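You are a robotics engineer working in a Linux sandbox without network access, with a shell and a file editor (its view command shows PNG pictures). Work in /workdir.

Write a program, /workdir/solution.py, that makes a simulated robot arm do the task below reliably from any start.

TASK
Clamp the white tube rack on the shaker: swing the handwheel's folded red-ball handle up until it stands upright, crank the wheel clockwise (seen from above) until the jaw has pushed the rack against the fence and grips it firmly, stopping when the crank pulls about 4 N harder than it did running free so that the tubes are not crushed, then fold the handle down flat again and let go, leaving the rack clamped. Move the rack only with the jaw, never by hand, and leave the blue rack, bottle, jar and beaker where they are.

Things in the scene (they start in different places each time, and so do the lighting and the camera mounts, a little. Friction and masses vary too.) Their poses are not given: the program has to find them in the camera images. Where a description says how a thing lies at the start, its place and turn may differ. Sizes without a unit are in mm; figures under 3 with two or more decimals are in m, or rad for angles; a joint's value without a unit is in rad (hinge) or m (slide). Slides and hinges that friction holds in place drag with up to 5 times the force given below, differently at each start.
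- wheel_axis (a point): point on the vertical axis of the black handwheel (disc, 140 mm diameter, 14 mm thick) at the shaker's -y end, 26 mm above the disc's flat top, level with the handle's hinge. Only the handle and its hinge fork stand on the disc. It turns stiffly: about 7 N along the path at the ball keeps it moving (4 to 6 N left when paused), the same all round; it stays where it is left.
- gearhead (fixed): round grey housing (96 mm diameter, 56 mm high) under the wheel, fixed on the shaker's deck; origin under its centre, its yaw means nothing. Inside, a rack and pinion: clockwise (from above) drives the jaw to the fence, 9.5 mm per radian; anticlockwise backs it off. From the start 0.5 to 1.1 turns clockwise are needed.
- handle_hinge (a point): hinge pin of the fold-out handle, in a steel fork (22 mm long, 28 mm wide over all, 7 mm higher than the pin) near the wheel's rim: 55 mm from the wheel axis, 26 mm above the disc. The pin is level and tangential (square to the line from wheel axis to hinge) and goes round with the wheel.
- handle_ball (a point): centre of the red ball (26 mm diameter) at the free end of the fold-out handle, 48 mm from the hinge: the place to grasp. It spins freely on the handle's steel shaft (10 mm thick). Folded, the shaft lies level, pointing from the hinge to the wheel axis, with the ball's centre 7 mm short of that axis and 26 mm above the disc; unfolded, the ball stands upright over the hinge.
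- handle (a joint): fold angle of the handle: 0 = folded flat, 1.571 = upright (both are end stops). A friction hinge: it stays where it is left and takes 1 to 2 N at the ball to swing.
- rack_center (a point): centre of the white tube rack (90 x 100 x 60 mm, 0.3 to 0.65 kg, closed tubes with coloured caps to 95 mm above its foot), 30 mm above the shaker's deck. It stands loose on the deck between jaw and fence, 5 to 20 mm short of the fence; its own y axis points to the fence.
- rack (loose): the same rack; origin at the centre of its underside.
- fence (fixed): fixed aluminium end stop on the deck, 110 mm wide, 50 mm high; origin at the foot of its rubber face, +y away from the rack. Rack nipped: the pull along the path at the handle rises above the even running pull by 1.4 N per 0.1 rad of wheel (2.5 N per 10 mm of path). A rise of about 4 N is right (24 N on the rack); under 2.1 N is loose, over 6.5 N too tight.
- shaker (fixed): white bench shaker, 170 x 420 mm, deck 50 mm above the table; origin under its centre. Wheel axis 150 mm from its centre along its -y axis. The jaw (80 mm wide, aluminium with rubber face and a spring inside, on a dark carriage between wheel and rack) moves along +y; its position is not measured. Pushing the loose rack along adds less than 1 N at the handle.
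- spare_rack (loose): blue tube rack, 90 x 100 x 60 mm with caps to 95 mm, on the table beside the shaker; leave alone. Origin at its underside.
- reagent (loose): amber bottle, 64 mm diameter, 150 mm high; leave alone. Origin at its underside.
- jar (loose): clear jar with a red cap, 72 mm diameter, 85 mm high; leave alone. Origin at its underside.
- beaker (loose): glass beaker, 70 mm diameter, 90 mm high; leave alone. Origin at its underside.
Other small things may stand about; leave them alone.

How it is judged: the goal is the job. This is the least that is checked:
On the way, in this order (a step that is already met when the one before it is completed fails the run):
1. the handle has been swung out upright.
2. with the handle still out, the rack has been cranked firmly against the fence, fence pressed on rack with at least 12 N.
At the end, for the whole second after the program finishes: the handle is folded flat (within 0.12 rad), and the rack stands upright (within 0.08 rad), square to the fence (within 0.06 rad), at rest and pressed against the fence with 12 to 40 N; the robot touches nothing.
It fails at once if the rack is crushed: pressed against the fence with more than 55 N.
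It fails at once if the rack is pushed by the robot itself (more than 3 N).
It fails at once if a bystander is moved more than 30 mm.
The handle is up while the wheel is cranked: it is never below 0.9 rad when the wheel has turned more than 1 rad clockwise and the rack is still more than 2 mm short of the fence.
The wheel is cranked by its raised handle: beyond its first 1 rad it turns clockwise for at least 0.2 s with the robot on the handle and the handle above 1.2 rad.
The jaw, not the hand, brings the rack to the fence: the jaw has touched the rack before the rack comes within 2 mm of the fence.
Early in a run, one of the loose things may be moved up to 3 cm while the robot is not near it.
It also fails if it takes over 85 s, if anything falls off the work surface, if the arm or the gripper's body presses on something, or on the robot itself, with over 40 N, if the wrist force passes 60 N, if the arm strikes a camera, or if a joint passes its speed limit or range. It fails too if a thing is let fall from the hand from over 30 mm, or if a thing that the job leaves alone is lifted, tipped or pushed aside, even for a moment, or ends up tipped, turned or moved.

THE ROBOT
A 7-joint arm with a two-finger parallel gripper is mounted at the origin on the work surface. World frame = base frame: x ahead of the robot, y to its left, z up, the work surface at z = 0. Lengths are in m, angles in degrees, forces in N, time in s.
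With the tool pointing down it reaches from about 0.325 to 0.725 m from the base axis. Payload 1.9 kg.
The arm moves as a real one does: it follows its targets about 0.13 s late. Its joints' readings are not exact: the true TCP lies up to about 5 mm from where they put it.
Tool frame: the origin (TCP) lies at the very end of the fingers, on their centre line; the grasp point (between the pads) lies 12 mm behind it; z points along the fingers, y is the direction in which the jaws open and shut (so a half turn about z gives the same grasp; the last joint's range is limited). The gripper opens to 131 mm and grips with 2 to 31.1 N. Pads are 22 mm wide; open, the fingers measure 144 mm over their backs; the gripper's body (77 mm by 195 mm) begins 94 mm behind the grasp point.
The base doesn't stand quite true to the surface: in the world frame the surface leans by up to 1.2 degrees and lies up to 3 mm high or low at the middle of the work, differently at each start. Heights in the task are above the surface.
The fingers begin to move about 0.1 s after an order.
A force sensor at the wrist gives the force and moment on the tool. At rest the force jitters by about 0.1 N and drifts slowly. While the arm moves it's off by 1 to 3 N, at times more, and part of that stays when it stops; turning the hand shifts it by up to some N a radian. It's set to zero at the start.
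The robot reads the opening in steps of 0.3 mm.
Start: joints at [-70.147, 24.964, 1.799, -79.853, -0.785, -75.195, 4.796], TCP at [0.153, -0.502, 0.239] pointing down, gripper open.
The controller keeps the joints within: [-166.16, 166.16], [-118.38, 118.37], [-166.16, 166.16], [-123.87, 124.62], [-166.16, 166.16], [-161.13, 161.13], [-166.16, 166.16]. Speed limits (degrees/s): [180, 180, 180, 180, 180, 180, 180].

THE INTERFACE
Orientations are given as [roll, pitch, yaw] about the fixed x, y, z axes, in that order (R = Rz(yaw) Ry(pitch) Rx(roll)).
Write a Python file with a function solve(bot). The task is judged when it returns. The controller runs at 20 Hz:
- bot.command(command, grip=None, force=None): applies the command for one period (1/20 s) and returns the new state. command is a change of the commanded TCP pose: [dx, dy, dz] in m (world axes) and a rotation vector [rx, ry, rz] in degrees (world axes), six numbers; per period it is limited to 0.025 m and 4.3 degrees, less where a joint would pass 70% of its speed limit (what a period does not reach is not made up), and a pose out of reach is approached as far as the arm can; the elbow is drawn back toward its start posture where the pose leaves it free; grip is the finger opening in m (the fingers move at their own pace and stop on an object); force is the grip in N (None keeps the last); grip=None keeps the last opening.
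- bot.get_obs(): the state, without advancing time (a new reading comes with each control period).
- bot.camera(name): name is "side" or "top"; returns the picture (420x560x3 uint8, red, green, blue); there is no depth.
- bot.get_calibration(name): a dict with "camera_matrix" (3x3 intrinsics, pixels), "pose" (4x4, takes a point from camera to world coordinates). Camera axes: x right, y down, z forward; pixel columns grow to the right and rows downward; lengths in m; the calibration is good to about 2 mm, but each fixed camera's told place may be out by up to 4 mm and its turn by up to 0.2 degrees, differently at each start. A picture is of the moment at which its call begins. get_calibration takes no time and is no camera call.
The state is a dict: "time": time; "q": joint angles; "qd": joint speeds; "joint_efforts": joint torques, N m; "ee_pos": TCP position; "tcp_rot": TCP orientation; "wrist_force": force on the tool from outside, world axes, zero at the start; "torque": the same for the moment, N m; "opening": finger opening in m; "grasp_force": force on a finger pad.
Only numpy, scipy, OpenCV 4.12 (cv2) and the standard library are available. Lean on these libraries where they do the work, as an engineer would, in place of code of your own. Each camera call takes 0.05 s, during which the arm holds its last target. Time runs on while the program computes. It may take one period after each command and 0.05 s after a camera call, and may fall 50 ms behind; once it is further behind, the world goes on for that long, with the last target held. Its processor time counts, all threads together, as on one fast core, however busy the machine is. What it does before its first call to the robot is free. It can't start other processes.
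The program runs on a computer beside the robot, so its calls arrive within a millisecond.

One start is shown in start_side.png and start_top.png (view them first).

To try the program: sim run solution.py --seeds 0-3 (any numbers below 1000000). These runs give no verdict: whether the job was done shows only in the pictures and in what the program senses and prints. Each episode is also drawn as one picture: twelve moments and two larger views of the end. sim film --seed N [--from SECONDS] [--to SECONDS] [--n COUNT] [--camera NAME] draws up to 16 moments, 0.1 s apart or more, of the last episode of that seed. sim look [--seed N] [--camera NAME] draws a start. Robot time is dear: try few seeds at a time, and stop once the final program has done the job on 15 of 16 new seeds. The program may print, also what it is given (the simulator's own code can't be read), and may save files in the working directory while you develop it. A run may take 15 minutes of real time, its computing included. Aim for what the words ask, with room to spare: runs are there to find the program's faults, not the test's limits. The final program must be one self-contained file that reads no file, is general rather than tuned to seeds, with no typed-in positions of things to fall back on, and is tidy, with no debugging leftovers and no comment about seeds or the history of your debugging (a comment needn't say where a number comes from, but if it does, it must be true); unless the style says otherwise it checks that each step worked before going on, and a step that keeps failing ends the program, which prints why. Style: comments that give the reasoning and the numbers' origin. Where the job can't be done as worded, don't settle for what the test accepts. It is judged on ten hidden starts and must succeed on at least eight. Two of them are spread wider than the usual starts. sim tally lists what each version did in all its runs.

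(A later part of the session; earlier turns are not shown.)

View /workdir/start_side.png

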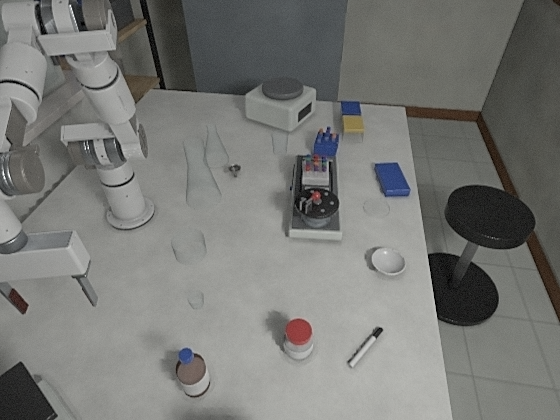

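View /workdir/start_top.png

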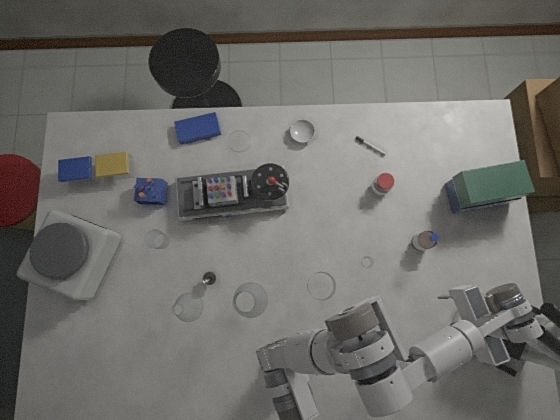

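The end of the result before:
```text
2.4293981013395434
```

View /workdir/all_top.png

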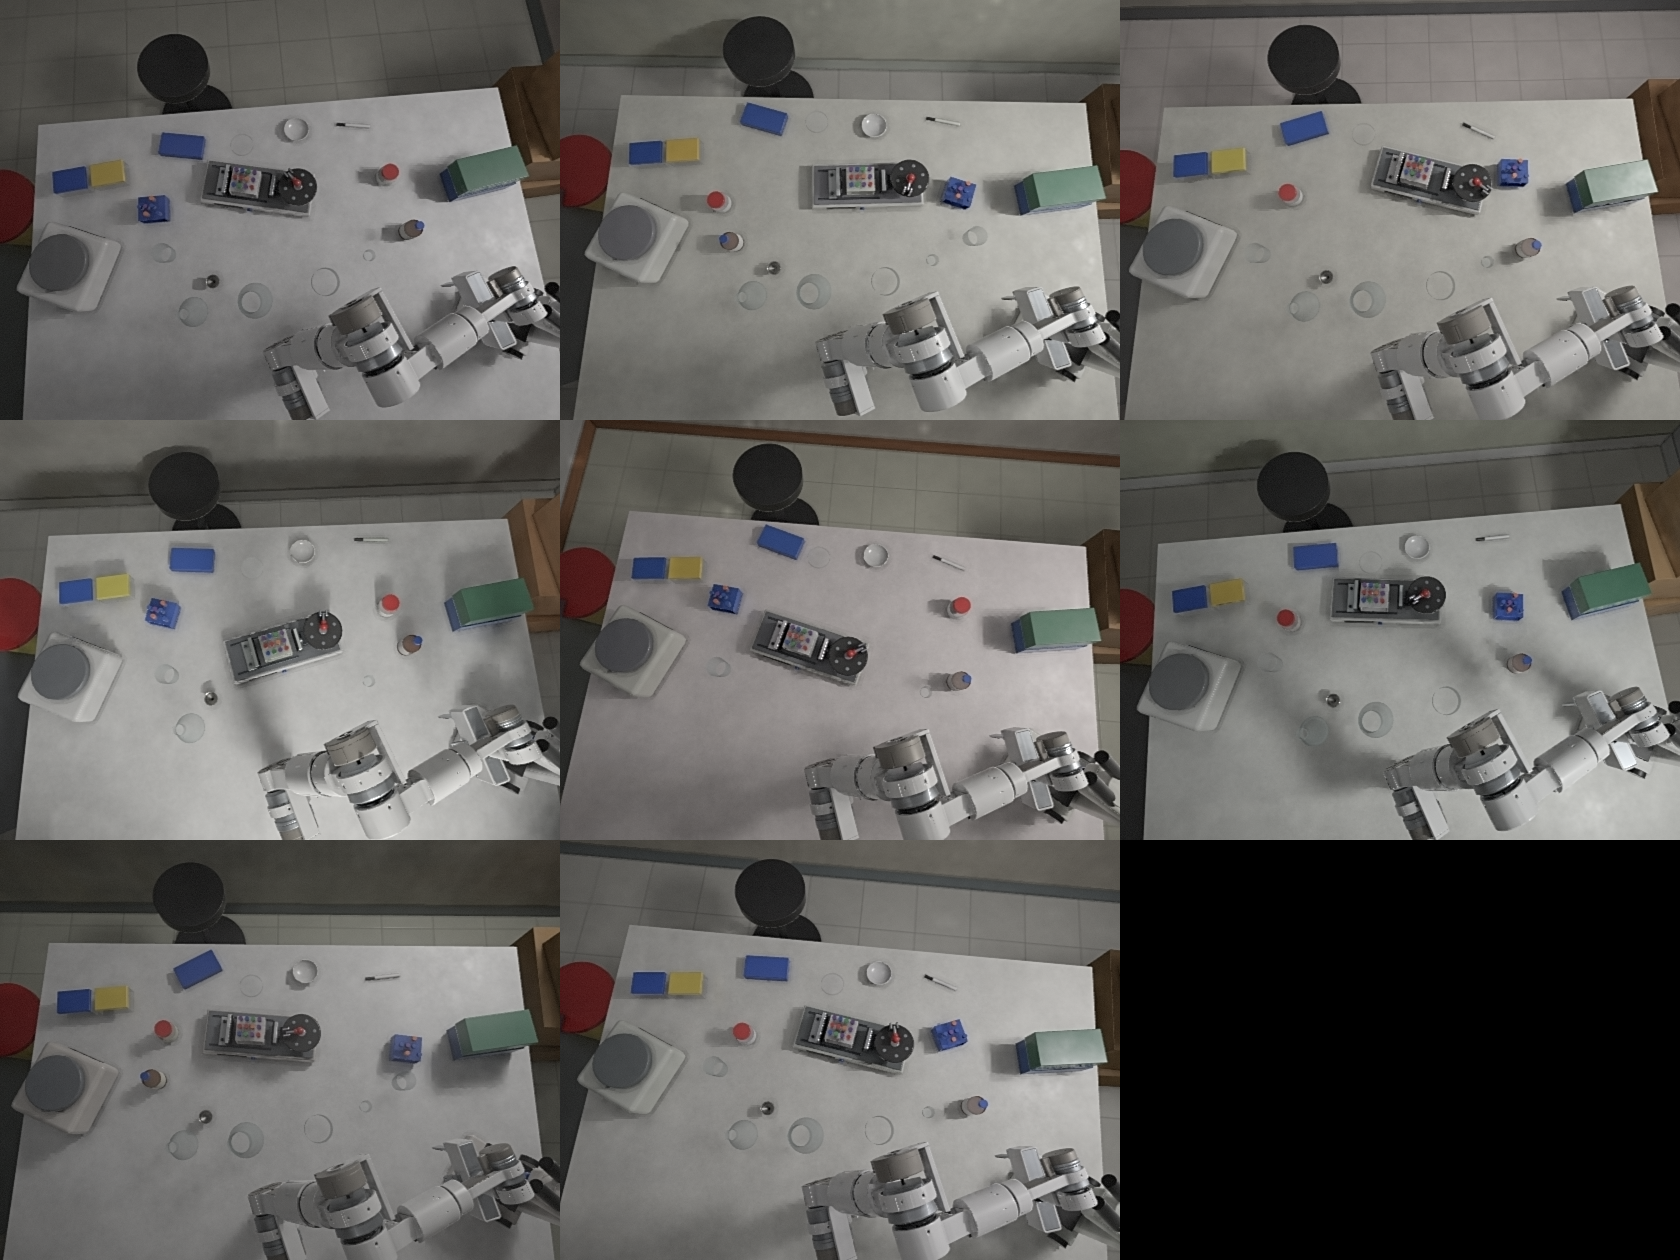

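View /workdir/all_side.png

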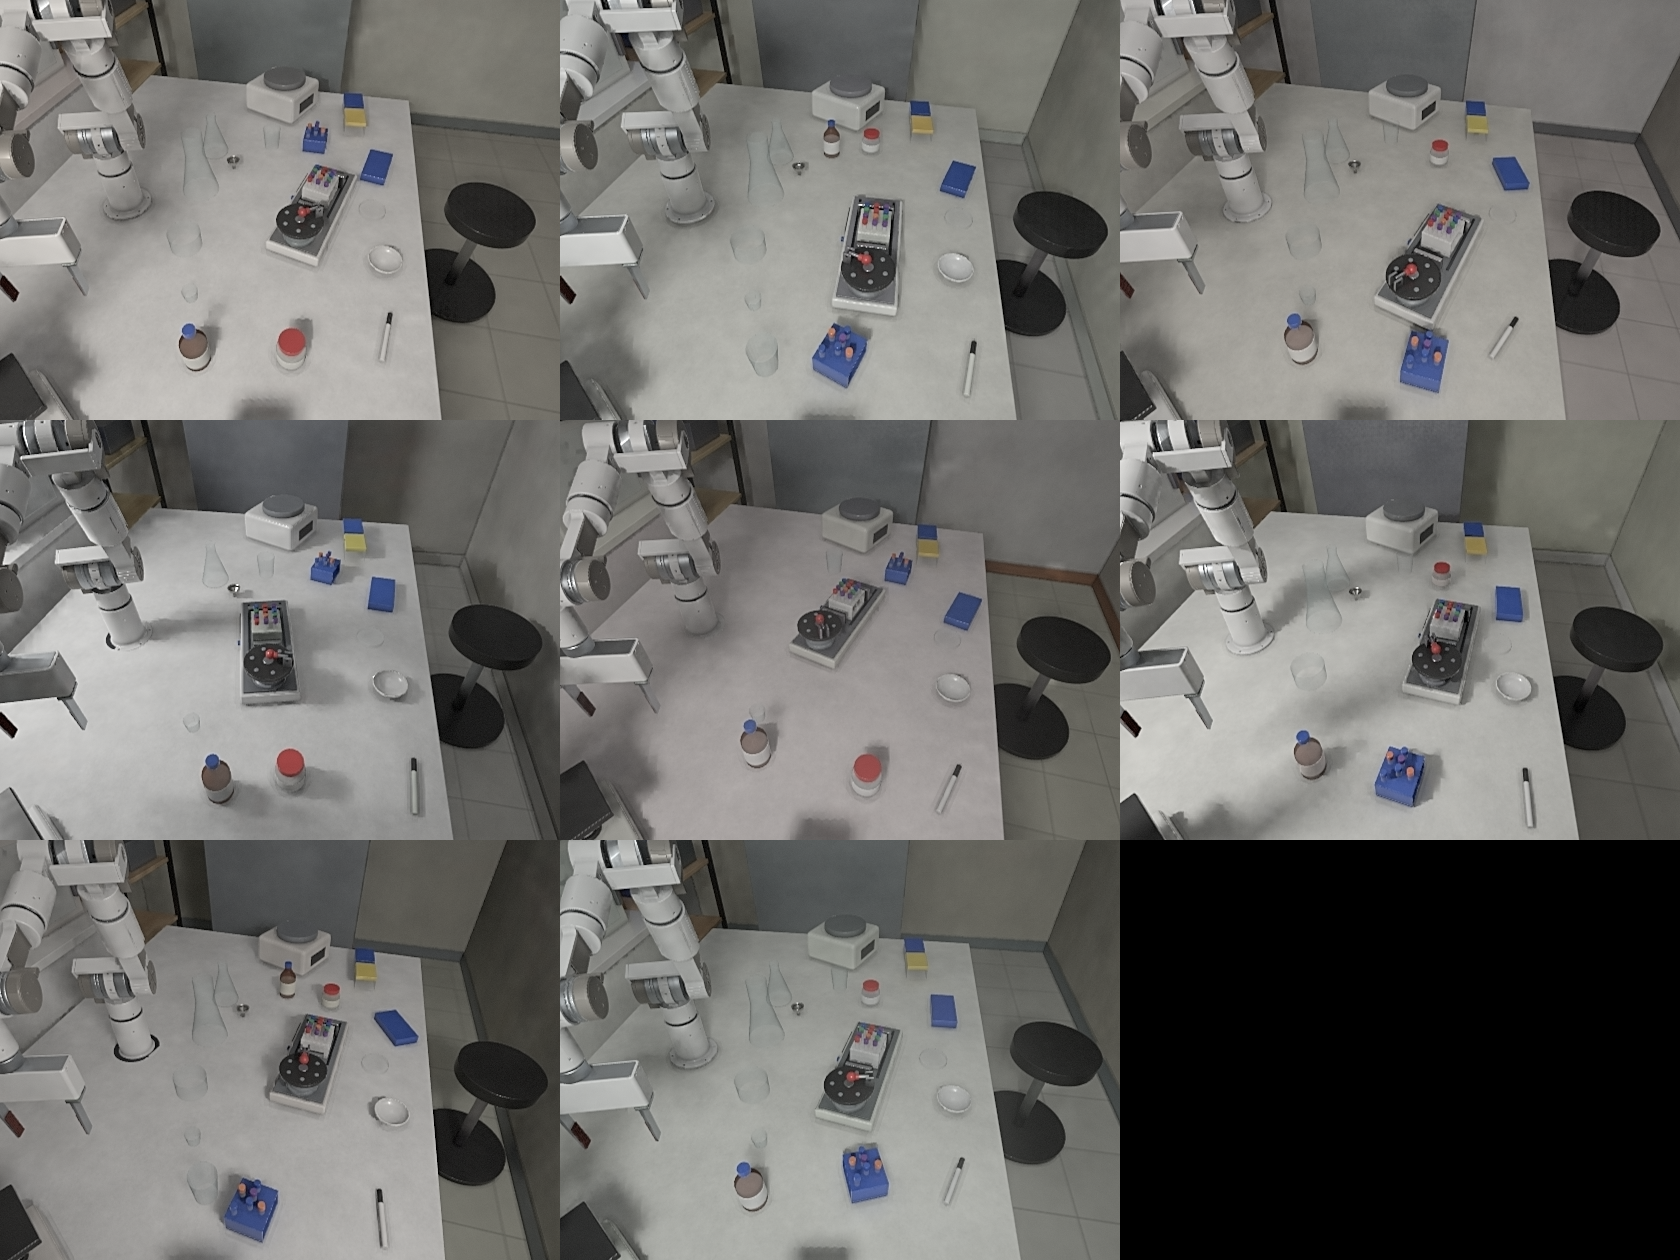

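```bash
cd /workdir; cat > v2.py <<'E'
import numpy as np,cv2,pickle,glob
D=[pickle.load(open(f,'rb')) for f in sorted(glob.glob('data/c_*'))]
def proj(c,P):
    T=c['pose'];p=(np.asarray(P)-T[:3,3])@T[:3,:3];p=p@c['camera_matrix'].T;return p[...,:2]/p[...,2:]
def ray(c,uv):
    d=c['pose'][:3,:3]@np.linalg.solve(c['camera_matrix'],[*uv,1]);return c['pose'][:3,3],d/np.linalg.norm(d)
def blobs(im):
    r=im[...,0]-im[...,1:].max(2);m=(r>30)&(r>0.35*im[...,0])
    n,l,s,c=cv2.connectedComponentsWithStats(m.astype(np.uint8))
    return [(c[i],s[i,4]) for i in range(1,n) if 20<s[i,4]<200]
rows=[];rect=[]
for d in D:
    I={n:np.mean(d[n],0) for n in('top','side')}
    best=[]
    for a,sa in blobs(I['top']):
        for b,sb in blobs(I['side']):
            o1,d1=ray(d['top_cal'],a);o2,d2=ray(d['side_cal'],b)
            t=np.linalg.lstsq(np.c_[d1,-d2],o2-o1,rcond=None)[0];p1=o1+t[0]*d1;p2=o2+t[1]*d2
            e=np.linalg.norm(p1-p2)
            if e<.02 and .12<p1[2]<.2: best.append((-sa,e,(p1+p2)/2,sa,sb))
    best.sort(key=lambda x:x[0]);print([(round(b[1],4),b[2].round(4),b[3],b[4]) for b in best])
    P=best[0][2];r=[]
    for n in I:
        u=proj(d[n+'_cal'],P)
        r.append(cv2.resize(cv2.getRectSubPix(I[n].astype(np.float32),(70,70),tuple(u)),None,fx=6,fy=6,interpolation=cv2.INTER_CUBIC))
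    rows.append(np.hstack(r))
im=np.vstack([np.hstack(rows[i:i+2]) for i in range(0,8,2)])
cv2.imwrite('z.png',np.clip(im*1.4,0,255)[...,::-1].astype(np.uint8))
E
python3 v2.py
```

View /workdir/z.png

```text
[(np.float64(0.0035), array([ 0.6204, -0.0634,  0.1471]), np.int32(35), np.int32(82))]
[(np.float64(0.0006), array([ 0.6202, -0.2179,  0.1458]), np.int32(45), np.int32(114))]
[(np.float64(0.0049), array([ 0.6136, -0.2665,  0.1476]), np.int32(52), np.int32(116))]
[(np.float64(0.001), array([ 0.5364, -0.138 ,  0.1363]), np.int32(58), np.int32(70))]
[(np.float64(0.0007), array([ 0.4458, -0.0245,  0.1522]), np.int32(59), np.int32(34))]
[(np.float64(0.0001), array([ 0.6381, -0.0958,  0.1452]), np.int32(35), np.int32(86))]
[(np.float64(0.0036), array([ 0.6004, -0.0638,  0.1476]), np.int32(21), np.int32(76))]
[(np.float64(0.0024), array([ 0.5739, -0.1626,  0.1489]), np.int32(53), np.int32(79))]
```

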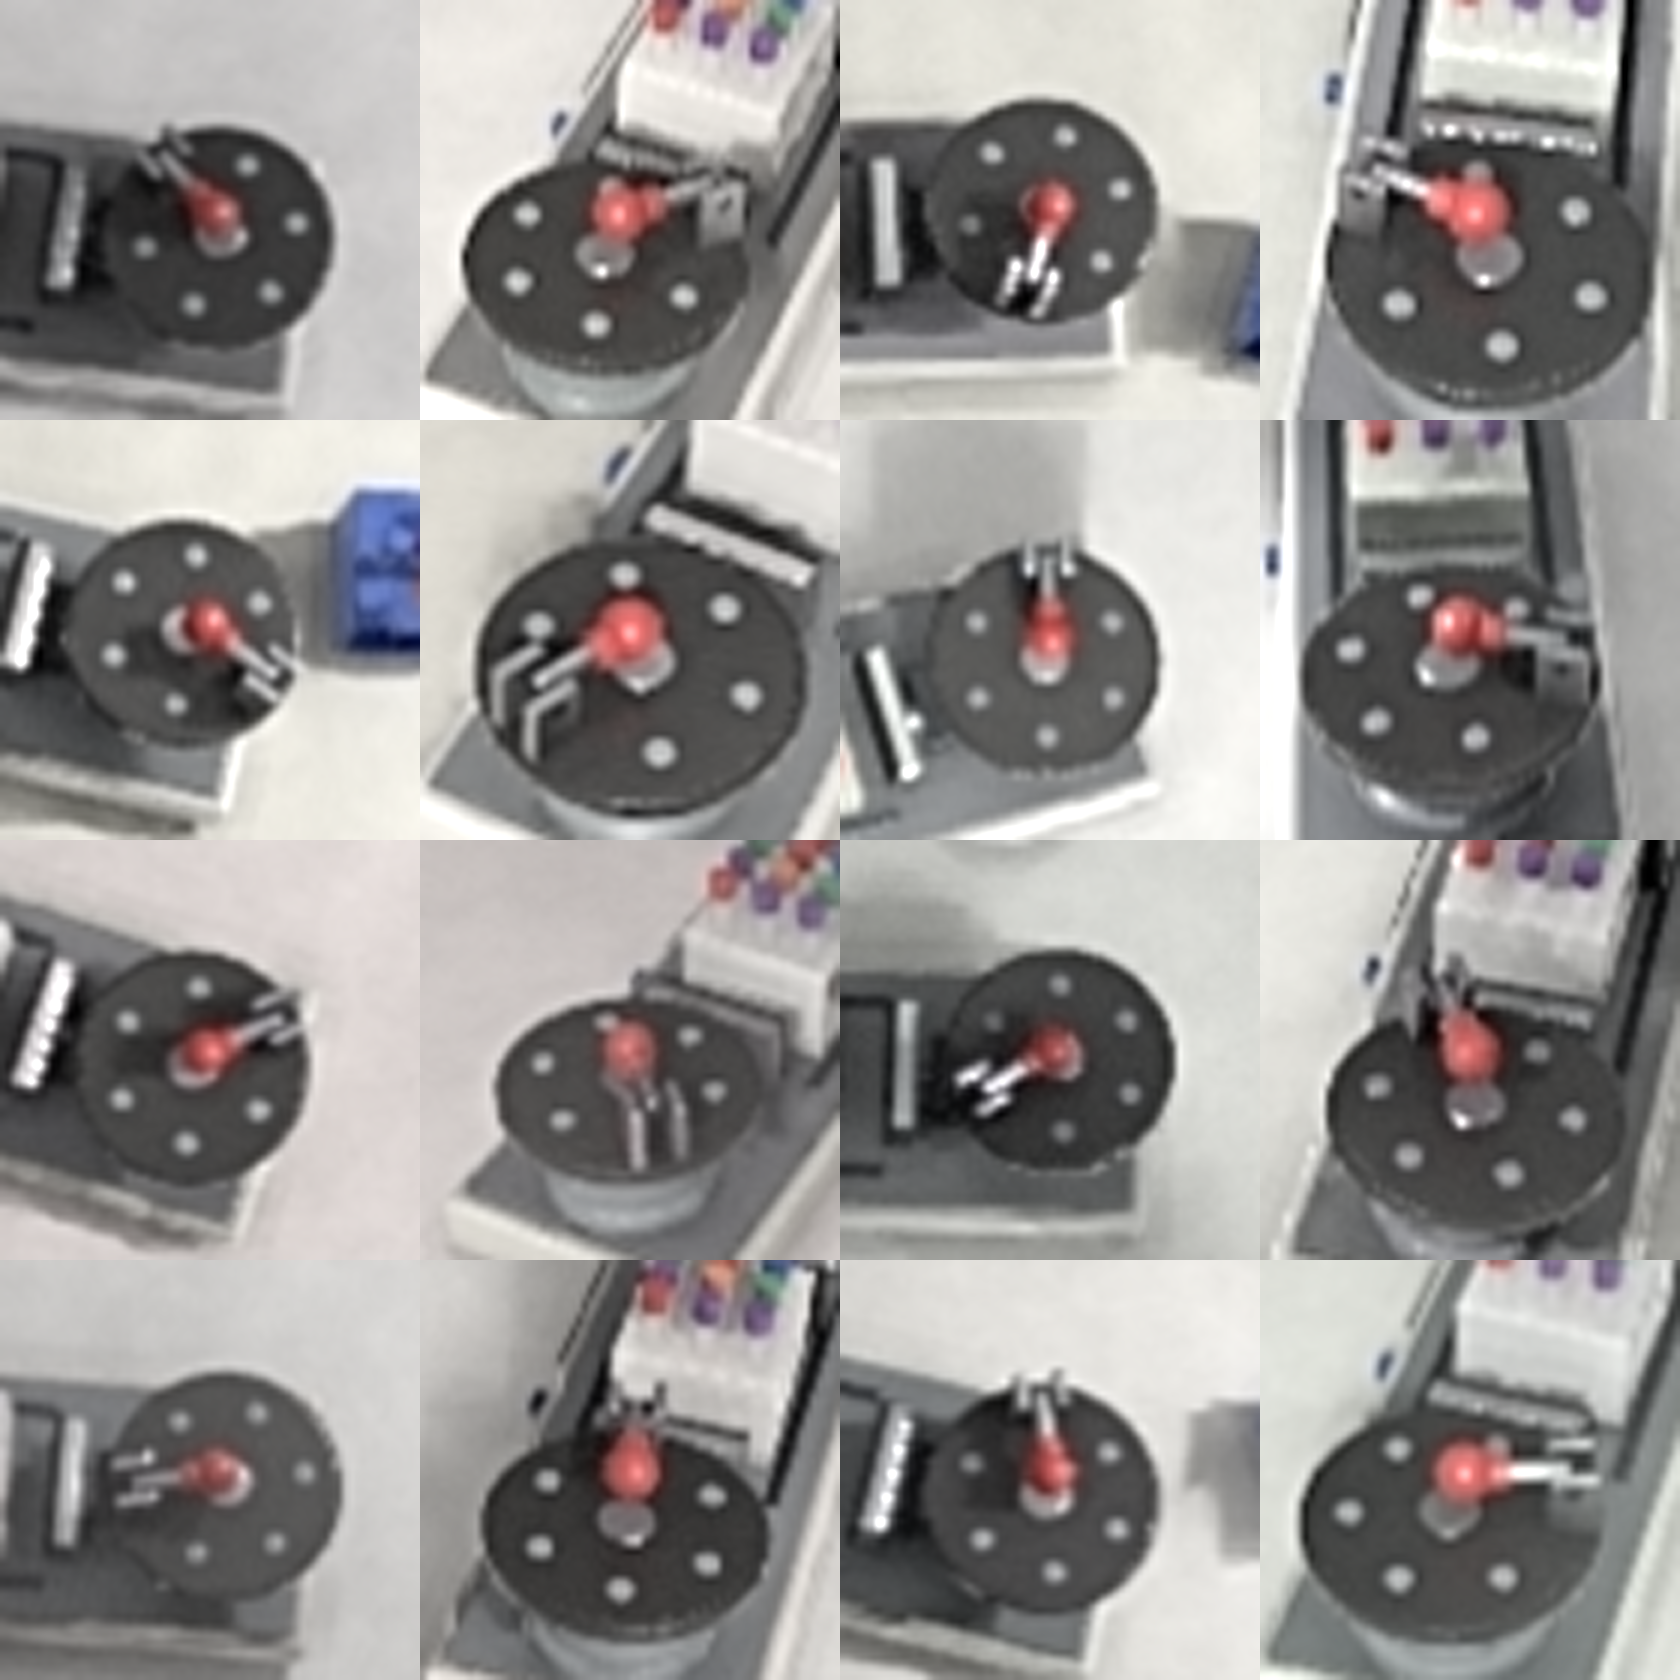

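```bash
cd /workdir; cat > vis.py <<'E'
import cv2
import numpy as np
from scipy import ndimage, optimize

# ---- Geometry from the task description (m, rad) ----
DISC_TOP = 0.120        # deck 50 + gearhead 56 + disc 14 mm above the table
PIN_HEIGHT = 0.026      # hinge pin and folded ball above the disc
CRANK_RADIUS = 0.055    # wheel axis to hinge pin
HANDLE_LENGTH = 0.048   # hinge pin to ball centre
BALL_RADIUS = 0.013
# Measured in the pictures: the disc bears six grey dots, 60 degrees apart, one under the handle.
DOT_CIRCLE = 0.047
UP = np.array([0.0, 0.0, 1.0])


class Failure(Exception):
    """A step did not work; the message says why."""


def radial(angle):
    """Level unit vector(s) at the given bearing."""
    angle = np.asarray(angle, float)
    return np.stack([np.cos(angle), np.sin(angle), np.zeros_like(angle)], axis=-1)


class View:
    """One camera's picture, averaged against noise, that can be sampled at world points."""

    def __init__(self, bot, name, frames=4):
        image = np.mean([bot.camera(name) for _ in range(frames)], axis=0).astype(np.float32)
        calibration = bot.get_calibration(name)
        self.K = np.asarray(calibration["camera_matrix"])
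        pose = np.asarray(calibration["pose"])
        self.R, self.origin = pose[:3, :3], pose[:3, 3]
        # Redness is taken relative to brightness, so that it does not depend on the lighting.
        other = image[..., 1:].max(axis=2)
        self.red = np.clip((image[..., 0] - other) / (image[..., 0] + 15.0), 0.0, 1.0)
        self.grey = other
        # Band-pass of the log brightness: peaks on light spots 2 to 5 pixels wide, as the dots are.
        log = np.log(other + 10.0)
        self.spots = cv2.GaussianBlur(log, (0, 0), 1.0) - cv2.GaussianBlur(log, (0, 0), 2.2)

    def sample(self, layer, points, order=1):
        p = (points - self.origin) @ self.R @ self.K.T
        return ndimage.map_coordinates(layer, [p[..., 1] / p[..., 2], p[..., 0] / p[..., 2]],
                                       order=order, mode="nearest", prefilter=False)

    def at_height(self, pixel, z):
        """The point at height z that is seen at this pixel."""
        ray = self.R @ np.linalg.solve(self.K, [pixel[0], pixel[1], 1.0])
        return self.origin + ray * (z - self.origin[2]) / ray[2]

    def red_blobs(self):
        count, _, stats, centres = cv2.connectedComponentsWithStats((self.red > 0.3).astype(np.uint8))
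        # The ball is 7 to 12 pixels wide; the jar's cap is several times its area.
        return [centres[i] for i in range(1, count) if 12 <= stats[i, cv2.CC_STAT_AREA] <= 260]


def fit_dots(view, guess):
    """Fit the ring of dots near `guess`: (score, centre in the guess's plane, bearing mod 60 deg)."""
    sixths = np.arange(6) * np.pi / 3

    def score(shift, bearing, order=1):
        dots = guess + shift[..., None, :] + DOT_CIRCLE * radial(bearing[..., None] + sixths)
        response = np.sort(view.sample(view.spots, dots, order), axis=-1)
        # The handle can hide two dots, and the cap keeps one glint from outvoting the rest.
        return np.minimum(response[..., 2:], 0.3).mean(axis=-1)

    steps = np.arange(-0.024, 0.0241, 0.002)
    x, y, a = (g.ravel() for g in np.meshgrid(steps, steps, np.radians(np.arange(0, 60, 3))))
    best = np.argmax(score(np.c_[x, y, 0 * x], a))
    start = np.array([x[best], y[best], a[best] * DOT_CIRCLE])
    fit = optimize.minimize(
        lambda p: -score(np.array([p[0], p[1], 0.0]), np.array(p[2] / DOT_CIRCLE), 3), start,
        method="Nelder-Mead",
        options={"initial_simplex": start + np.vstack([np.zeros(3), 0.001 * np.eye(3)]),
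                 "xatol": 5e-5, "fatol": 1e-4})
    return -fit.fun, guess + [fit.x[0], fit.x[1], 0.0], fit.x[2] / DOT_CIRCLE
E
cat > t1.py <<'E'
from vis import *
import vis,pickle,glob,time
class B:
    def __init__(s,d): s.d=d;s.i=0
    def camera(s,n): s.i+=1;return s.d[n][s.i%6]
    def get_calibration(s,n): return s.d[n+'_cal']
if __name__=='__main__':
  for f in sorted(glob.glob('data/c_*')):
    b=B(pickle.load(open(f,'rb')))
    for n in('top','side'):
        v=View(b,n);out=[]
        for px in v.red_blobs():
            g=v.at_height(px,.146)-.026*UP
            if not .25<np.hypot(*g[:2])<.85: continue
            s,c,a=fit_dots(v,g)
            ring=np.median(v.sample(v.grey,c+.06*radial(np.arange(24)/24*6.283)))
            out.append((s,c,np.degrees(a),ring,g))
        out.sort(key=lambda o:-o[0])
        rr=[]
        for R in (.044,.045,.046,.047,.048,.049,.05):
            vis.DOT_CIRCLE=R;rr.append(round(fit_dots(v,out[0][4])[0],3))
        vis.DOT_CIRCLE=.047
        print(n,[(round(o[0],3),o[1][:2].round(4).tolist(),round(o[2],1),int(o[3])) for o in out[:3]],np.array(rr))
E
python3 t1.py | sed 's/np.float..//g'
```

```text
top [((0.3), [0.6113, -0.0711], (34.8), 38), ((0.081), [0.6253, -0.4042], (45.6), 148)] [0.3   0.3   0.3   0.3   0.3   0.3   0.282]
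side [((0.3), [0.6089, -0.0712], (33.0), 48), ((0.212), [-0.0348, -0.4407], (25.0), 157), ((0.171), [0.6724, 0.148], (8.4), 122)] [0.3   0.3   0.3   0.3   0.3   0.3   0.287]
top [((0.3), [0.6293, -0.2197], (45.0), 51), ((0.083), [0.5231, 0.4685], (44.4), 132)] [0.3   0.3   0.3   0.3   0.3   0.279 0.263]
side [((0.3), [0.6288, -0.2211], (45.0), 53), ((0.29), [0.6252, -0.0357], (32.4), 99), ((0.286), [0.6263, -0.0788], (32.8), 105)] [0.3   0.3   0.3   0.3   0.3   0.3   0.287]
top [((0.3), [0.6211, -0.2592], (47.8), 59), ((0.201), [0.665, -0.0406], (15.1), 103), ((0.064), [0.5949, 0.3913], (5.4), 138)] [0.3   0.3   0.3   0.3   0.3   0.295 0.275]
side [((0.3), [0.6174, -0.2614], (48.0), 49), ((0.18), [0.6941, -0.0592], (9.8), 90), ((0.132), [-0.0338, -0.4231], (44.2), 113)] [0.3 0.3 0.3 0.3 0.3 0.3 0.3]
top [((0.244), [0.5225, -0.136], (57.7), 62), ((0.07), [0.6137, -0.3703], (7.8), 143)] [0.239 0.248 0.25  0.244 0.23  0.209 0.191]
side [((0.3), [0.525, -0.1477], (57.0), 49), ((0.247), [0.4923, -0.0078], (43.7), 74), ((0.24), [0.4859, 0.0165], (44.2), 85)] [0.3   0.3   0.3   0.3   0.3   0.3   0.292]
top [((0.3), [0.4413, -0.0178], (-0.8), 49), ((0.1), [0.6476, -0.4079], (49.9), 163)] [0.3   0.3   0.3   0.3   0.3   0.296 0.268]
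side [((0.296), [0.439, -0.0105], (0.1), 50), ((0.158), [0.5044, 0.1467], (39.6), 88)] [0.268 0.288 0.297 0.296 0.281 0.253 0.211]
top [((0.29), [0.6409, -0.1031], (55.0), 38), ((0.064), [0.5922, 0.4051], (32.5), 117)] [0.292 0.296 0.295 0.29  0.281 0.265 0.246]
side [((0.3), [0.6418, -0.1058], (54.0), 48), ((0.226), [-0.0613, -0.4712], (16.0), 199), ((0.189), [0.6606, 0.095], (24.2), 94)] [0.3   0.3   0.3   0.3   0.3   0.3   0.277]
top [((0.217), [0.6001, -0.0751], (37.8), 59), ((0.066), [0.5953, 0.4148], (36.1), 123)] [0.204 0.218 0.222 0.217 0.208 0.2   0.188]
side [((0.3), [0.6007, -0.0725], (36.0), 38), ((0.197), [0.6193, 0.1099], (33.3), 70), ((0.123), [0.5775, 0.0875], (30.4), 108)] [0.3 0.3 0.3 0.3 0.3 0.3 0.3]
top [((0.3), [0.5658, -0.1642], (9.8), 50), ((0.066), [0.5451, 0.3774], (39.7), 137)] [0.3   0.3   0.3   0.3   0.298 0.271 0.256]
side [((0.3), [0.5648, -0.1634], (12.0), 51), ((0.139), [-0.0269, -0.4143], (54.8), 127), ((0.116), [0.6009, 0.0148], (15.9), 100)] [0.3   0.3   0.3   0.3   0.3   0.3   0.282]
```

```bash
cd /workdir; python3 - <<'E'
s=open('vis.py').read()
s=s.replace("DOT_CIRCLE = 0.047","DOT_CIRCLE = 0.046")
s=s.replace("""        # The handle can hide two dots, and the cap keeps one glint from outvoting the rest.
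        return np.minimum(response[..., 2:], 0.3).mean(axis=-1)""","""        # The handle can hide two dots; tanh keeps one glint from outvoting the rest.
        return np.tanh(response[..., 2:] / 0.4).mean(axis=-1)""")
s=s.replace("steps = np.arange(-0.024, 0.0241, 0.002)","steps = np.arange(-0.024, 0.0241, 0.003)").replace("np.arange(0, 60, 3)","np.arange(0, 60, 4)")
s+='''

def triangulate(views, points):
    """Cross the two sight lines through `points`: (crossing, distance by which they miss)."""
    a, b = (p - v.origin for v, p in zip(views, points))
    s, t = np.linalg.lstsq(np.c_[a, -b], views[1].origin - views[0].origin, rcond=None)[0]
    p, q = views[0].origin + s * a, views[1].origin + t * b
    return (p + q) / 2, np.linalg.norm(p - q)


def find_wheel(bot):
    """Locate the wheel with its handle folded: (point on the axis at pin height, hinge bearing)."""
    views = [View(bot, "top"), View(bot, "side")]
    ball_z = DISC_TOP + PIN_HEIGHT
    seen = [[v.at_height(pixel, ball_z) for pixel in v.red_blobs()] for v in views]
    ring = 0.058 * radial(np.linspace(0, 2 * np.pi, 24, endpoint=False))

    # The ball is a red blob that both cameras put at one place at about the right height, over a
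    # dark disc. Red tube caps can pass the first test, so the candidates are ranked by the second.
    candidates = []
    for pair in ((p, q) for p in seen[0] for q in seen[1] if np.linalg.norm(p - q) < 0.04):
        under = [p - PIN_HEIGHT * UP for p in pair]
        shade = sum(np.percentile(v.sample(v.grey, p + ring), 70) for v, p in zip(views, under))
        candidates.append((shade, under))
    if not candidates:
        raise Failure("no red ball seen by both cameras")
    fits = max(([fit_dots(v, p) for v, p in zip(views, under)]
                for _, under in sorted(candidates, key=lambda c: c[0])[:2]),
               key=lambda f: f[0][0] + f[1][0])
    scores, centres, bearings = zip(*fits)
    centre, miss = triangulate(views, centres)
    agreement = np.mean(np.exp(6j * np.array(bearings)))
    print('scores',np.round(scores,2),'miss',round(miss,4),np.degrees(bearings).round(1))
    if min(scores) < 0.25 or miss > 0.02 or abs(agreement) < 0.9:
        raise Failure("the two cameras do not agree on the wheel's dots")

    # The dots leave six bearings open. The ball (7 mm off the axis) and its red collar (about 22 mm
    # off) lie toward the hinge. Each camera uses its own centre, so its mounting error cancels.
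    options = np.angle(agreement) / 6 + np.arange(6) * np.pi / 3
    along = np.array([0.015, 0.018, 0.021, 0.024])[:, None, None] * radial(options)
    votes = sum(v.sample(v.red, c + PIN_HEIGHT * UP + along).mean(axis=0)
                for v, c in zip(views, centres))
    print('votes',votes.round(2))
    return centre + PIN_HEIGHT * UP, options[np.argmax(votes)]
'''
open('vis.py','w').write(s)
E
cat > t2.py <<'E'
from t1 import *
for f in sorted(glob.glob('data/c_*')):
    t=time.process_time();c,a=find_wheel(B(pickle.load(open(f,'rb'))));print(c.round(4),np.degrees(a).round(1),time.process_time()-t)
E
python3 t2.py
```

```text
scores [0.74 0.79] miss 0.0017 [34.1 34.5]
votes [0.58 0.86 0.48 0.1  0.07 0.23]
[ 0.6113 -0.0701  0.1474] 34.3 0.16349663000000003
scores [0.67 0.76] miss 0.0003 [44.5 44.9]
votes [0.04 0.08 0.42 0.82 0.58 0.14]
[ 0.6301 -0.2199  0.1465] 164.7 0.08900167999999997
scores [0.7  0.79] miss 0.0042 [49.1 48.8]
votes [0.1  0.05 0.16 0.45 0.85 0.44]
[ 0.62   -0.2588  0.1475] 229.0 0.11376359899999988
scores [0.55 0.76] miss 0.0002 [57.8 57.6]
votes [0.88 0.52 0.12 0.02 0.08 0.51]
[ 0.524  -0.1373  0.1364] -2.3 0.090783163
scores [0.71 0.64] miss 0.0008 [ 0.1 -0.1]
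votes [0.47 0.25 0.17 0.11 0.38 0.73]
[ 0.4404 -0.0156  0.1506] 300.0 0.08802306800000004
scores [0.67 0.71] miss 0.0017 [55.7 55.7]
votes [0.14 0.53 0.74 0.39 0.25 0.1 ]
[ 0.6415 -0.1036  0.1445] 115.7 0.12647098700000026
scores [0.5 0.8] miss 0.0035 [37.6 36.9]
votes [0.21 0.42 0.77 0.36 0.15 0.15]
[ 0.6007 -0.0746  0.1497] 97.3 0.07999834700000008
scores [0.65 0.74] miss 0.0 [ 7.5 10.3]
votes [0.75 0.63 0.13 0.02 0.1  0.46]
[ 0.5652 -0.1661  0.1499] 8.9 0.08500519200000012
```

```bash
cd /workdir; cat > e1.txt <<'E'

from scipy.spatial.transform import Rotation
import pickle,time
LOG=[]
class Arm:
    def __init__(s,bot):
        s.bot=bot;s.o=bot.get_obs();s.p=s.o['ee_pos'].copy();s.R=Rotation.from_euler('xyz',s.o['tcp_rot'],degrees=True);s.tag=''
    def step(s,p=None,R=None,grip=None,force=None):
        p=s.p if p is None else p;R=s.R if R is None else R
        s.o=s.bot.command([*(p-s.p),*(R*s.R.inv()).as_rotvec(degrees=True)],grip=grip,force=force)
        s.p=p.copy();s.R=R;LOG.append(dict(s.o,cmd=s.p.copy(),tag=s.tag))
    def move(s,p,R=None,T=1,**k):
        p0,R0=s.p.copy(),s.R;rv=((R or R0)*R0.inv()).as_rotvec();n=int(T*20)
        for i in range(1,n+1):
            u=i/n;u=u*u*(3-2*u);s.step(p0+(p-p0)*u,Rotation.from_rotvec(rv*u)*R0,**k)
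    def wait(s,T,**k):
        for _ in range(int(T*20)): s.step(**k)
def down(y): return Rotation.from_euler('xyz',[np.pi,0,y])
def solve(bot):
    try: run(bot)
    finally: pickle.dump(LOG,open('data/e1_%d.pkl'%int(time.time()*1000),'wb'))
def run(bot):
    c,a=find_wheel(bot);A=Arm(bot)
    y0=np.arctan2(c[1],c[0]);yaw=y0+(a-y0+np.pi/2)%np.pi-np.pi/2
    u=radial(a);t=np.cross(UP,u);b=c+.007*u
    print(c,a,yaw)
    A.tag='go';A.move(A.p+[0,0,.05],T=.5);A.move(b+.12*UP,down(yaw),T=2.5,grip=.05);A.wait(.5)
    print(A.o['ee_pos']-A.p,A.o['tcp_rot'],np.degrees(yaw),A.o['q'])
    A.tag='air0';A.move(c+.055*u+.09*UP,T=1);A.wait(.5)
    A.tag='air'
    for th in np.arange(0,2*np.pi,.02/.055/20): A.step(c+.055*radial(a-th)+.09*UP)
    A.tag='rest';A.wait(1)
    A.tag='down';A.move(b+.03*UP,T=1);A.move(b-.005*UP,T=1);A.wait(.5)
    def touch(d,v,lim,F):
        f0=A.o['wrist_force'].copy();p0=A.p.copy()
        while np.linalg.norm(A.p-p0)<lim and -(A.o['wrist_force']-f0)@d<F: A.step(A.p+d*v/20)
        A.wait(.6);print(A.tag,A.p-b,A.o['ee_pos']-b,A.o['wrist_force']-f0)
    A.tag='tz';touch(-UP,.008,.035,5)
    A.tag='up';A.move(A.p+.014*UP,T=1);A.wait(.5);p=A.p.copy()
    A.tag='t+';touch(t,.008,.025,5);A.tag='b';A.move(p,T=1);A.wait(.5)
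    A.tag='t-';touch(-t,.008,.025,5);A.tag='b';A.move(p,T=1);A.wait(.5)
E
cat vis.py e1.txt > e1.py; sim run e1.py --seeds 0-1; ls pics data
cat > pl.py <<'E'
import pickle,sys,glob,numpy as np
import matplotlib;matplotlib.use('Agg');import matplotlib.pyplot as plt
fs=sorted(glob.glob('data/e1_*'))[-2:]
fig,ax=plt.subplots(4,len(fs),figsize=(20,14),squeeze=False)
for j,f in enumerate(fs):
    L=pickle.load(open(f,'rb'));g=lambda k:np.array([l[k] for l in L]);t=g('time')
    ax[0,j].plot(t,g('wrist_force'));ax[1,j].plot(t,g('torque'));ax[2,j].plot(t,np.clip((g('ee_pos')-g('cmd'))*1e3,-10,10));ax[3,j].plot(t,g('qd').clip(-5,5))
    for i in range(1,len(L)):
        if L[i]['tag']!=L[i-1]['tag']:
            for a in ax[:,j]:a.axvline(t[i],c='k',lw=.3)
            ax[0,j].text(t[i],0,L[i]['tag'])
    for a in ax[:,j]:a.grid()
plt.tight_layout();plt.savefig('p.png',dpi=90)
E
python3 pl.py
```

```text
seed 0: ran (41.65 s)
  peaks (forces smoothed over 0.04 s; joint_speed as a share of its limit): {'wrist_N': 8.12, 'joint_speed': 0.21}
  printed:
    scores [0.7  0.79] miss 0.0043 [49.  48.9]
    votes [0.1  0.05 0.17 0.45 0.85 0.44]
    [ 0.62003129 -0.25879464  0.14718657] 3.9963190049894606 0.854726351399667
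    [-0.00033902 -0.0033847   0.0068882 ] [179.93106091  -0.8494864   48.91248509] 48.97221257381664 [-31.3530318   43.11140437  28.23317298 -42.85040609 -18.30182996
     -96.7537224  -61.25484722]
    tz [ 0.     0.    -0.035] [-9.84814726e-05 -3.24233866e-03 -2.55669521e-02] [-1.51182812  1.63315841  7.63822171]
    t+ [ 0.01237202 -0.01076537 -0.021     ] [ 0.00957358 -0.01139627 -0.01560085] [-5.46467951  3.98858568  0.16499547]
    t- [-0.01237202  0.01076537 -0.021     ] [-0.00961895  0.00520921 -0.01266507] [ 5.939643   -3.59803799 -0.52345686]
seed 1: ran (39.8 s)
  peaks (forces smoothed over 0.04 s; joint_speed as a share of its limit): {'wrist_N': 9.16, 'joint_speed': 0.16}
  printed:
    scores [0.55 0.77] miss 0.0002 [57.8 57.7]
    votes [0.88 0.52 0.11 0.02 0.09 0.51]
    [ 0.5240026  -0.13724888  0.13638998] -0.03922312298265677 -0.03922312298265673
    [-0.00018385 -0.00298188  0.00229504] [179.88811323  -0.35645625  -2.28518082] -2.247319406228812 [-22.18722681  24.51226328  17.4245839  -76.88620659  -7.35158421
     -79.32203713  -2.64052903]
    tz [ 0.     0.    -0.019] [ 3.86340250e-05 -2.79602044e-03 -1.45876785e-02] [-2.16904362  1.62338414  8.80592089]
    t+ [ 0.0004235   0.01079169 -0.005     ] [ 0.00027895  0.00404319 -0.00210321] [ 0.51679058 -6.2567124  -0.01996211]
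    t- [-0.00090974 -0.02318216 -0.005     ] [-0.00085466 -0.02166668 -0.00353434] [-0.64840035  6.11848737 -0.07779902]
seed 0 drawn, picture: /workdir/pics/film_10_0.png
seed 1 drawn, picture: /workdir/pics/film_10_1.png
2 run
data:
c_1799215338381.pkl
c_1799215338720.pkl
c_1799215338912.pkl
c_1799215339066.pkl
c_1799215351276.pkl
c_1799215351478.pkl
c_1799215352201.pkl
c_1799215352346.pkl
e1_1799215566739.pkl
e1_1799215568173.pkl

pics:
film_10_0.png
film_10_1.png
Traceback (most recent call last):
  File "/workdir/pl.py", line 2, in <module>
    import matplotlib;matplotlib.use('Agg');import matplotlib.pyplot as plt
    ^^^^^^^^^^^^^^^^^
ModuleNotFoundError: No module named 'matplotlib'
```

```bash
cd /workdir; cat > plt.py <<'E'
import numpy as np,cv2
COL=[(0,0,220),(0,150,0),(220,0,0),(0,160,220),(200,0,200),(160,160,0),(80,80,80)]
def panel(t,Y,title='',marks=(),W=950,H=280,lim=None):
    im=np.full((H,W,3),255,np.uint8);Y=np.asarray(Y,float).reshape(len(t),-1);t=np.asarray(t)
    lo,hi=lim or (np.nanmin(Y),np.nanmax(Y));hi+=1e-9
    X=lambda x:(45+(x-t.min())/(np.ptp(t))*(W-50));Z=lambda y:(H-18-(np.clip(y,lo,hi)-lo)/(hi-lo)*(H-36))
    def ticks(a,b,n):
        s=10**np.floor(np.log10((b-a)/n));s*=min(k for k in(1,2,5,10) if (b-a)/(s*k)<=n);return np.arange(np.ceil(a/s)*s,b,s)
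    for y in ticks(lo,hi,12): cv2.line(im,(45,int(Z(y))),(W,int(Z(y))),(225,)*3);cv2.putText(im,'%g'%round(y,4),(0,int(Z(y))+4),0,.38,(0,0,0))
    for x in ticks(t.min(),t.max(),20): cv2.line(im,(int(X(x)),18),(int(X(x)),H-18),(235,)*3);cv2.putText(im,'%g'%round(x,3),(int(X(x))-6,H-4),0,.38,(0,0,0))
    for i,(x,s) in enumerate(marks): cv2.line(im,(int(X(x)),18),(int(X(x)),H-18),(150,)*3);cv2.putText(im,s,(int(X(x))+1,28+10*(i%3)),0,.36,(0,0,0))
    for k in range(Y.shape[1]):
        ok=np.isfinite(Y[:,k]);cv2.polylines(im,[(np.c_[X(t[ok]),Z(Y[ok,k])]*16).astype(np.int32)],False,COL[k%7],1,cv2.LINE_AA,4)
    cv2.putText(im,title,(50,12),0,.45,(0,0,0));return im
def marks(L): return [(L[i]['time'],L[i]['tag']) for i in range(1,len(L)) if L[i]['tag']!=L[i-1]['tag']]
E
cat > pl.py <<'E'
import pickle,glob
from plt import *
cols=[]
for f in sorted(glob.glob('data/e1_*'))[-2:]:
    L=pickle.load(open(f,'rb'));g=lambda k:np.array([l[k] for l in L]);t=g('time');m=marks(L)
    cols.append(np.vstack([panel(t,g('wrist_force'),'F',m),panel(t,g('torque'),'M',m),panel(t,(g('ee_pos')-g('cmd'))*1e3,'ee-cmd',m,lim=(-10,10)),panel(t,g('qd'),'qd',m,lim=(-5,5))]))
cv2.imwrite('p.png',np.hstack(cols))
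E
python3 pl.py
```

View /workdir/p.png

View /workdir/pics/film_10_0.png

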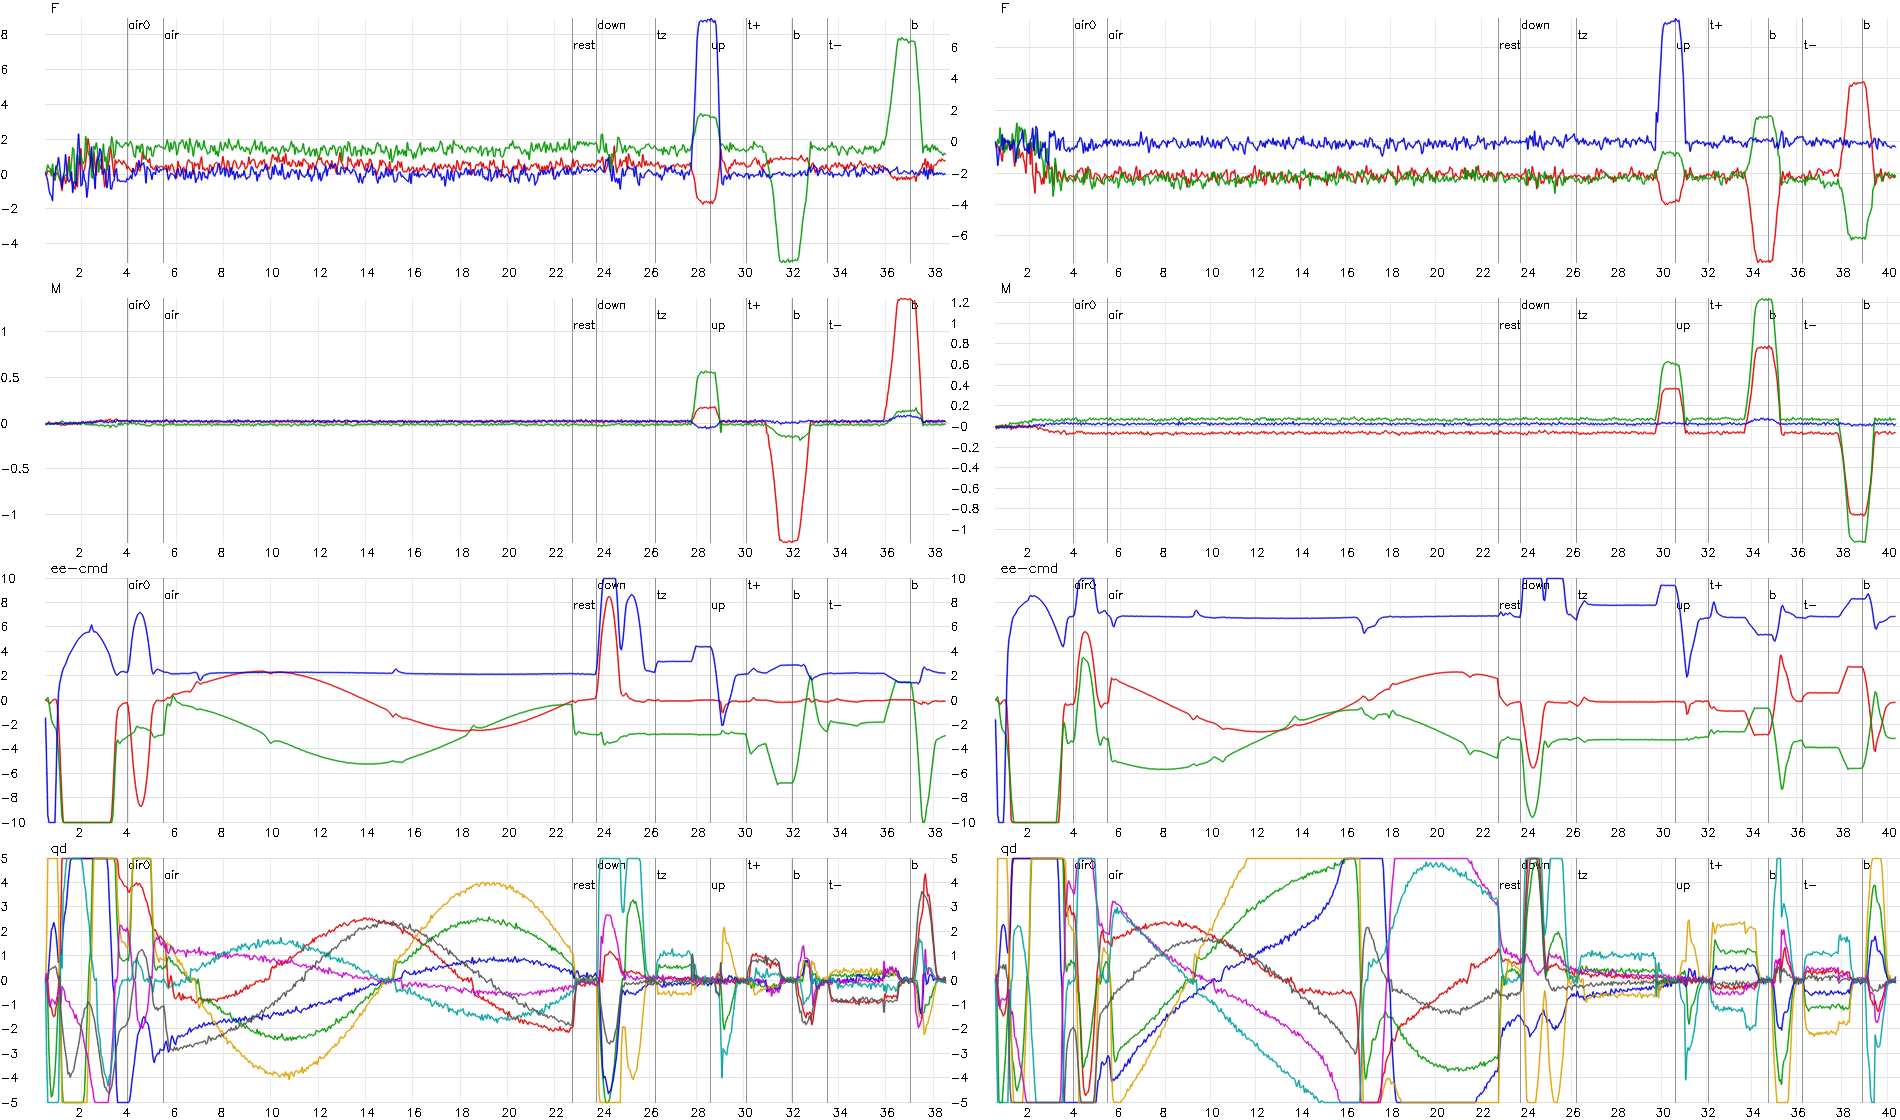

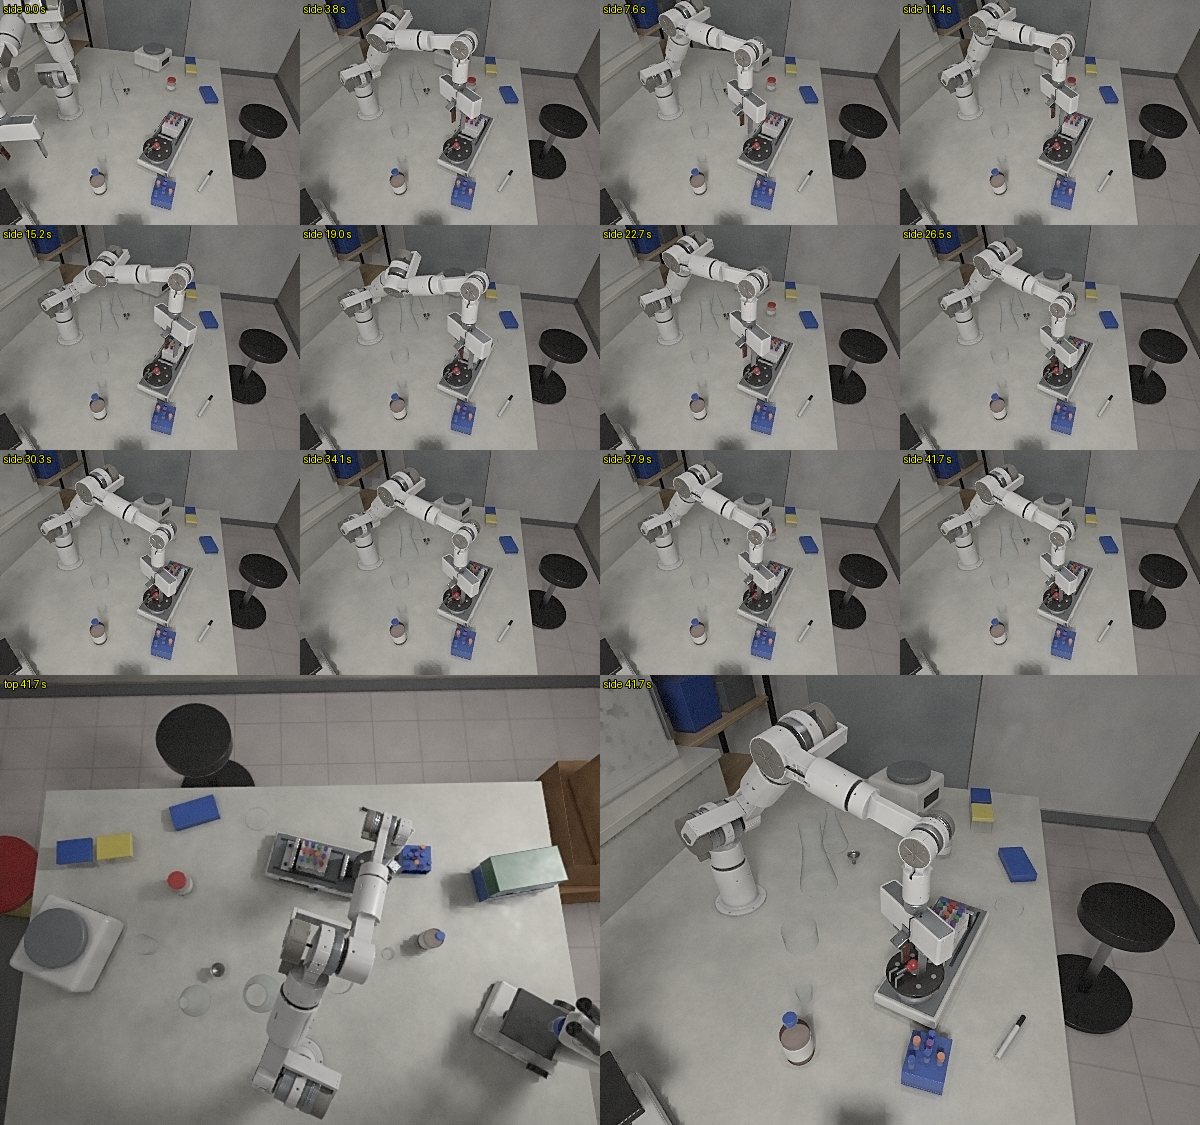

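```bash
cd /workdir; cat > a.py <<'E'
import pickle,glob,numpy as np
from scipy.spatial.transform import Rotation as Ro
np.set_printoptions(precision=4,suppress=True)
for f in sorted(glob.glob('data/e1_*')):
    L=pickle.load(open(f,'rb'));print(L[0]['ee_pos'],L[0]['cmd'])
    for tag in('tz','t+','t-'):
        I=[i for i,l in enumerate(L) if l['tag']==tag]
        w=lambda ii:np.mean([np.r_[L[i]['wrist_force'],L[i]['torque']] for i in ii],0)
        d=w(I[-7:])-w(range(I[0]-6,I[0]));R=Ro.from_euler('xyz',L[I[-1]]['tcp_rot'],degrees=True).as_matrix()
        F,M=d[:3]@R,d[3:]@R;y=-np.sign(F[1])*-L[I[-1]]['opening']/2
        print(tag,F,M,'x',(M[2]+y*F[0])/F[1],'z',(y*F[2]-M[0])/F[1],L[I[-1]]['opening'],L[I[-1]]['grasp_force'])
    print([round(l['opening'],4) for l in L[8:35]])
    print(np.std([l['torque'] for l in L if l['tag']=='rest'],0))
E
python3 a.py
```

```text
[ 0.1526 -0.4996  0.2363] [ 0.1526 -0.4996  0.2377]
tz [-2.1895 -1.6641 -8.736 ] [ 0.1264 -0.5785  0.0721] x -0.0761490390614477 z -0.05493807216132522 0.049867999999999996 4.323399409924491
t+ [ 0.581   6.3397 -0.0068] [-1.3105  0.1823  0.005 ] x 0.0030820406858278948 z 0.20668375321175028 0.050142 3.0477478355169296
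t- [-0.8747 -6.2046  0.0523] [ 1.3262 -0.1984 -0.0542] x 0.005202721207208693 z 0.21395163738553868 0.050142 3.1261420994997025
[0.1312, 0.1312, 0.1312, 0.1312, 0.1266, 0.1178, 0.108, 0.0975, 0.0869, 0.0762, 0.0652, 0.0559, 0.0521, 0.0507, 0.0501, 0.0501, 0.0501, 0.0501, 0.0499, 0.0499, 0.0499, 0.0499, 0.0499, 0.0499, 0.0499, 0.0499, 0.0499]
[0.0057 0.0054 0.0059]
[ 0.1527 -0.4991  0.2315] [ 0.1526 -0.4991  0.2331]
tz [ 0.2606 -2.3421 -7.3447] [ 0.6905 -0.0376  0.0012] x 0.002290223445484755 z 0.21621010864343337 0.050142 3.864188916704734
t+ [-0.6465 -6.686  -0.1384] [ 1.4219 -0.1318 -0.0283] x 0.0018132920445326729 z 0.2121414027702943 0.050142 3.37946355342865
t- [1.2155 6.8877 0.4825] [-1.4172  0.1852 -0.0114] x 0.0027650691024211937 z 0.20751423221889057 0.050142 3.2981640100479126
[0.1312, 0.1312, 0.1312, 0.1312, 0.1266, 0.1178, 0.108, 0.0975, 0.0869, 0.0762, 0.0652, 0.0559, 0.0521, 0.0507, 0.0501, 0.0501, 0.0501, 0.0501, 0.0499, 0.0499, 0.0499, 0.0499, 0.0499, 0.0499, 0.0499, 0.0499, 0.0499]
[0.0069 0.0047 0.0056]
```

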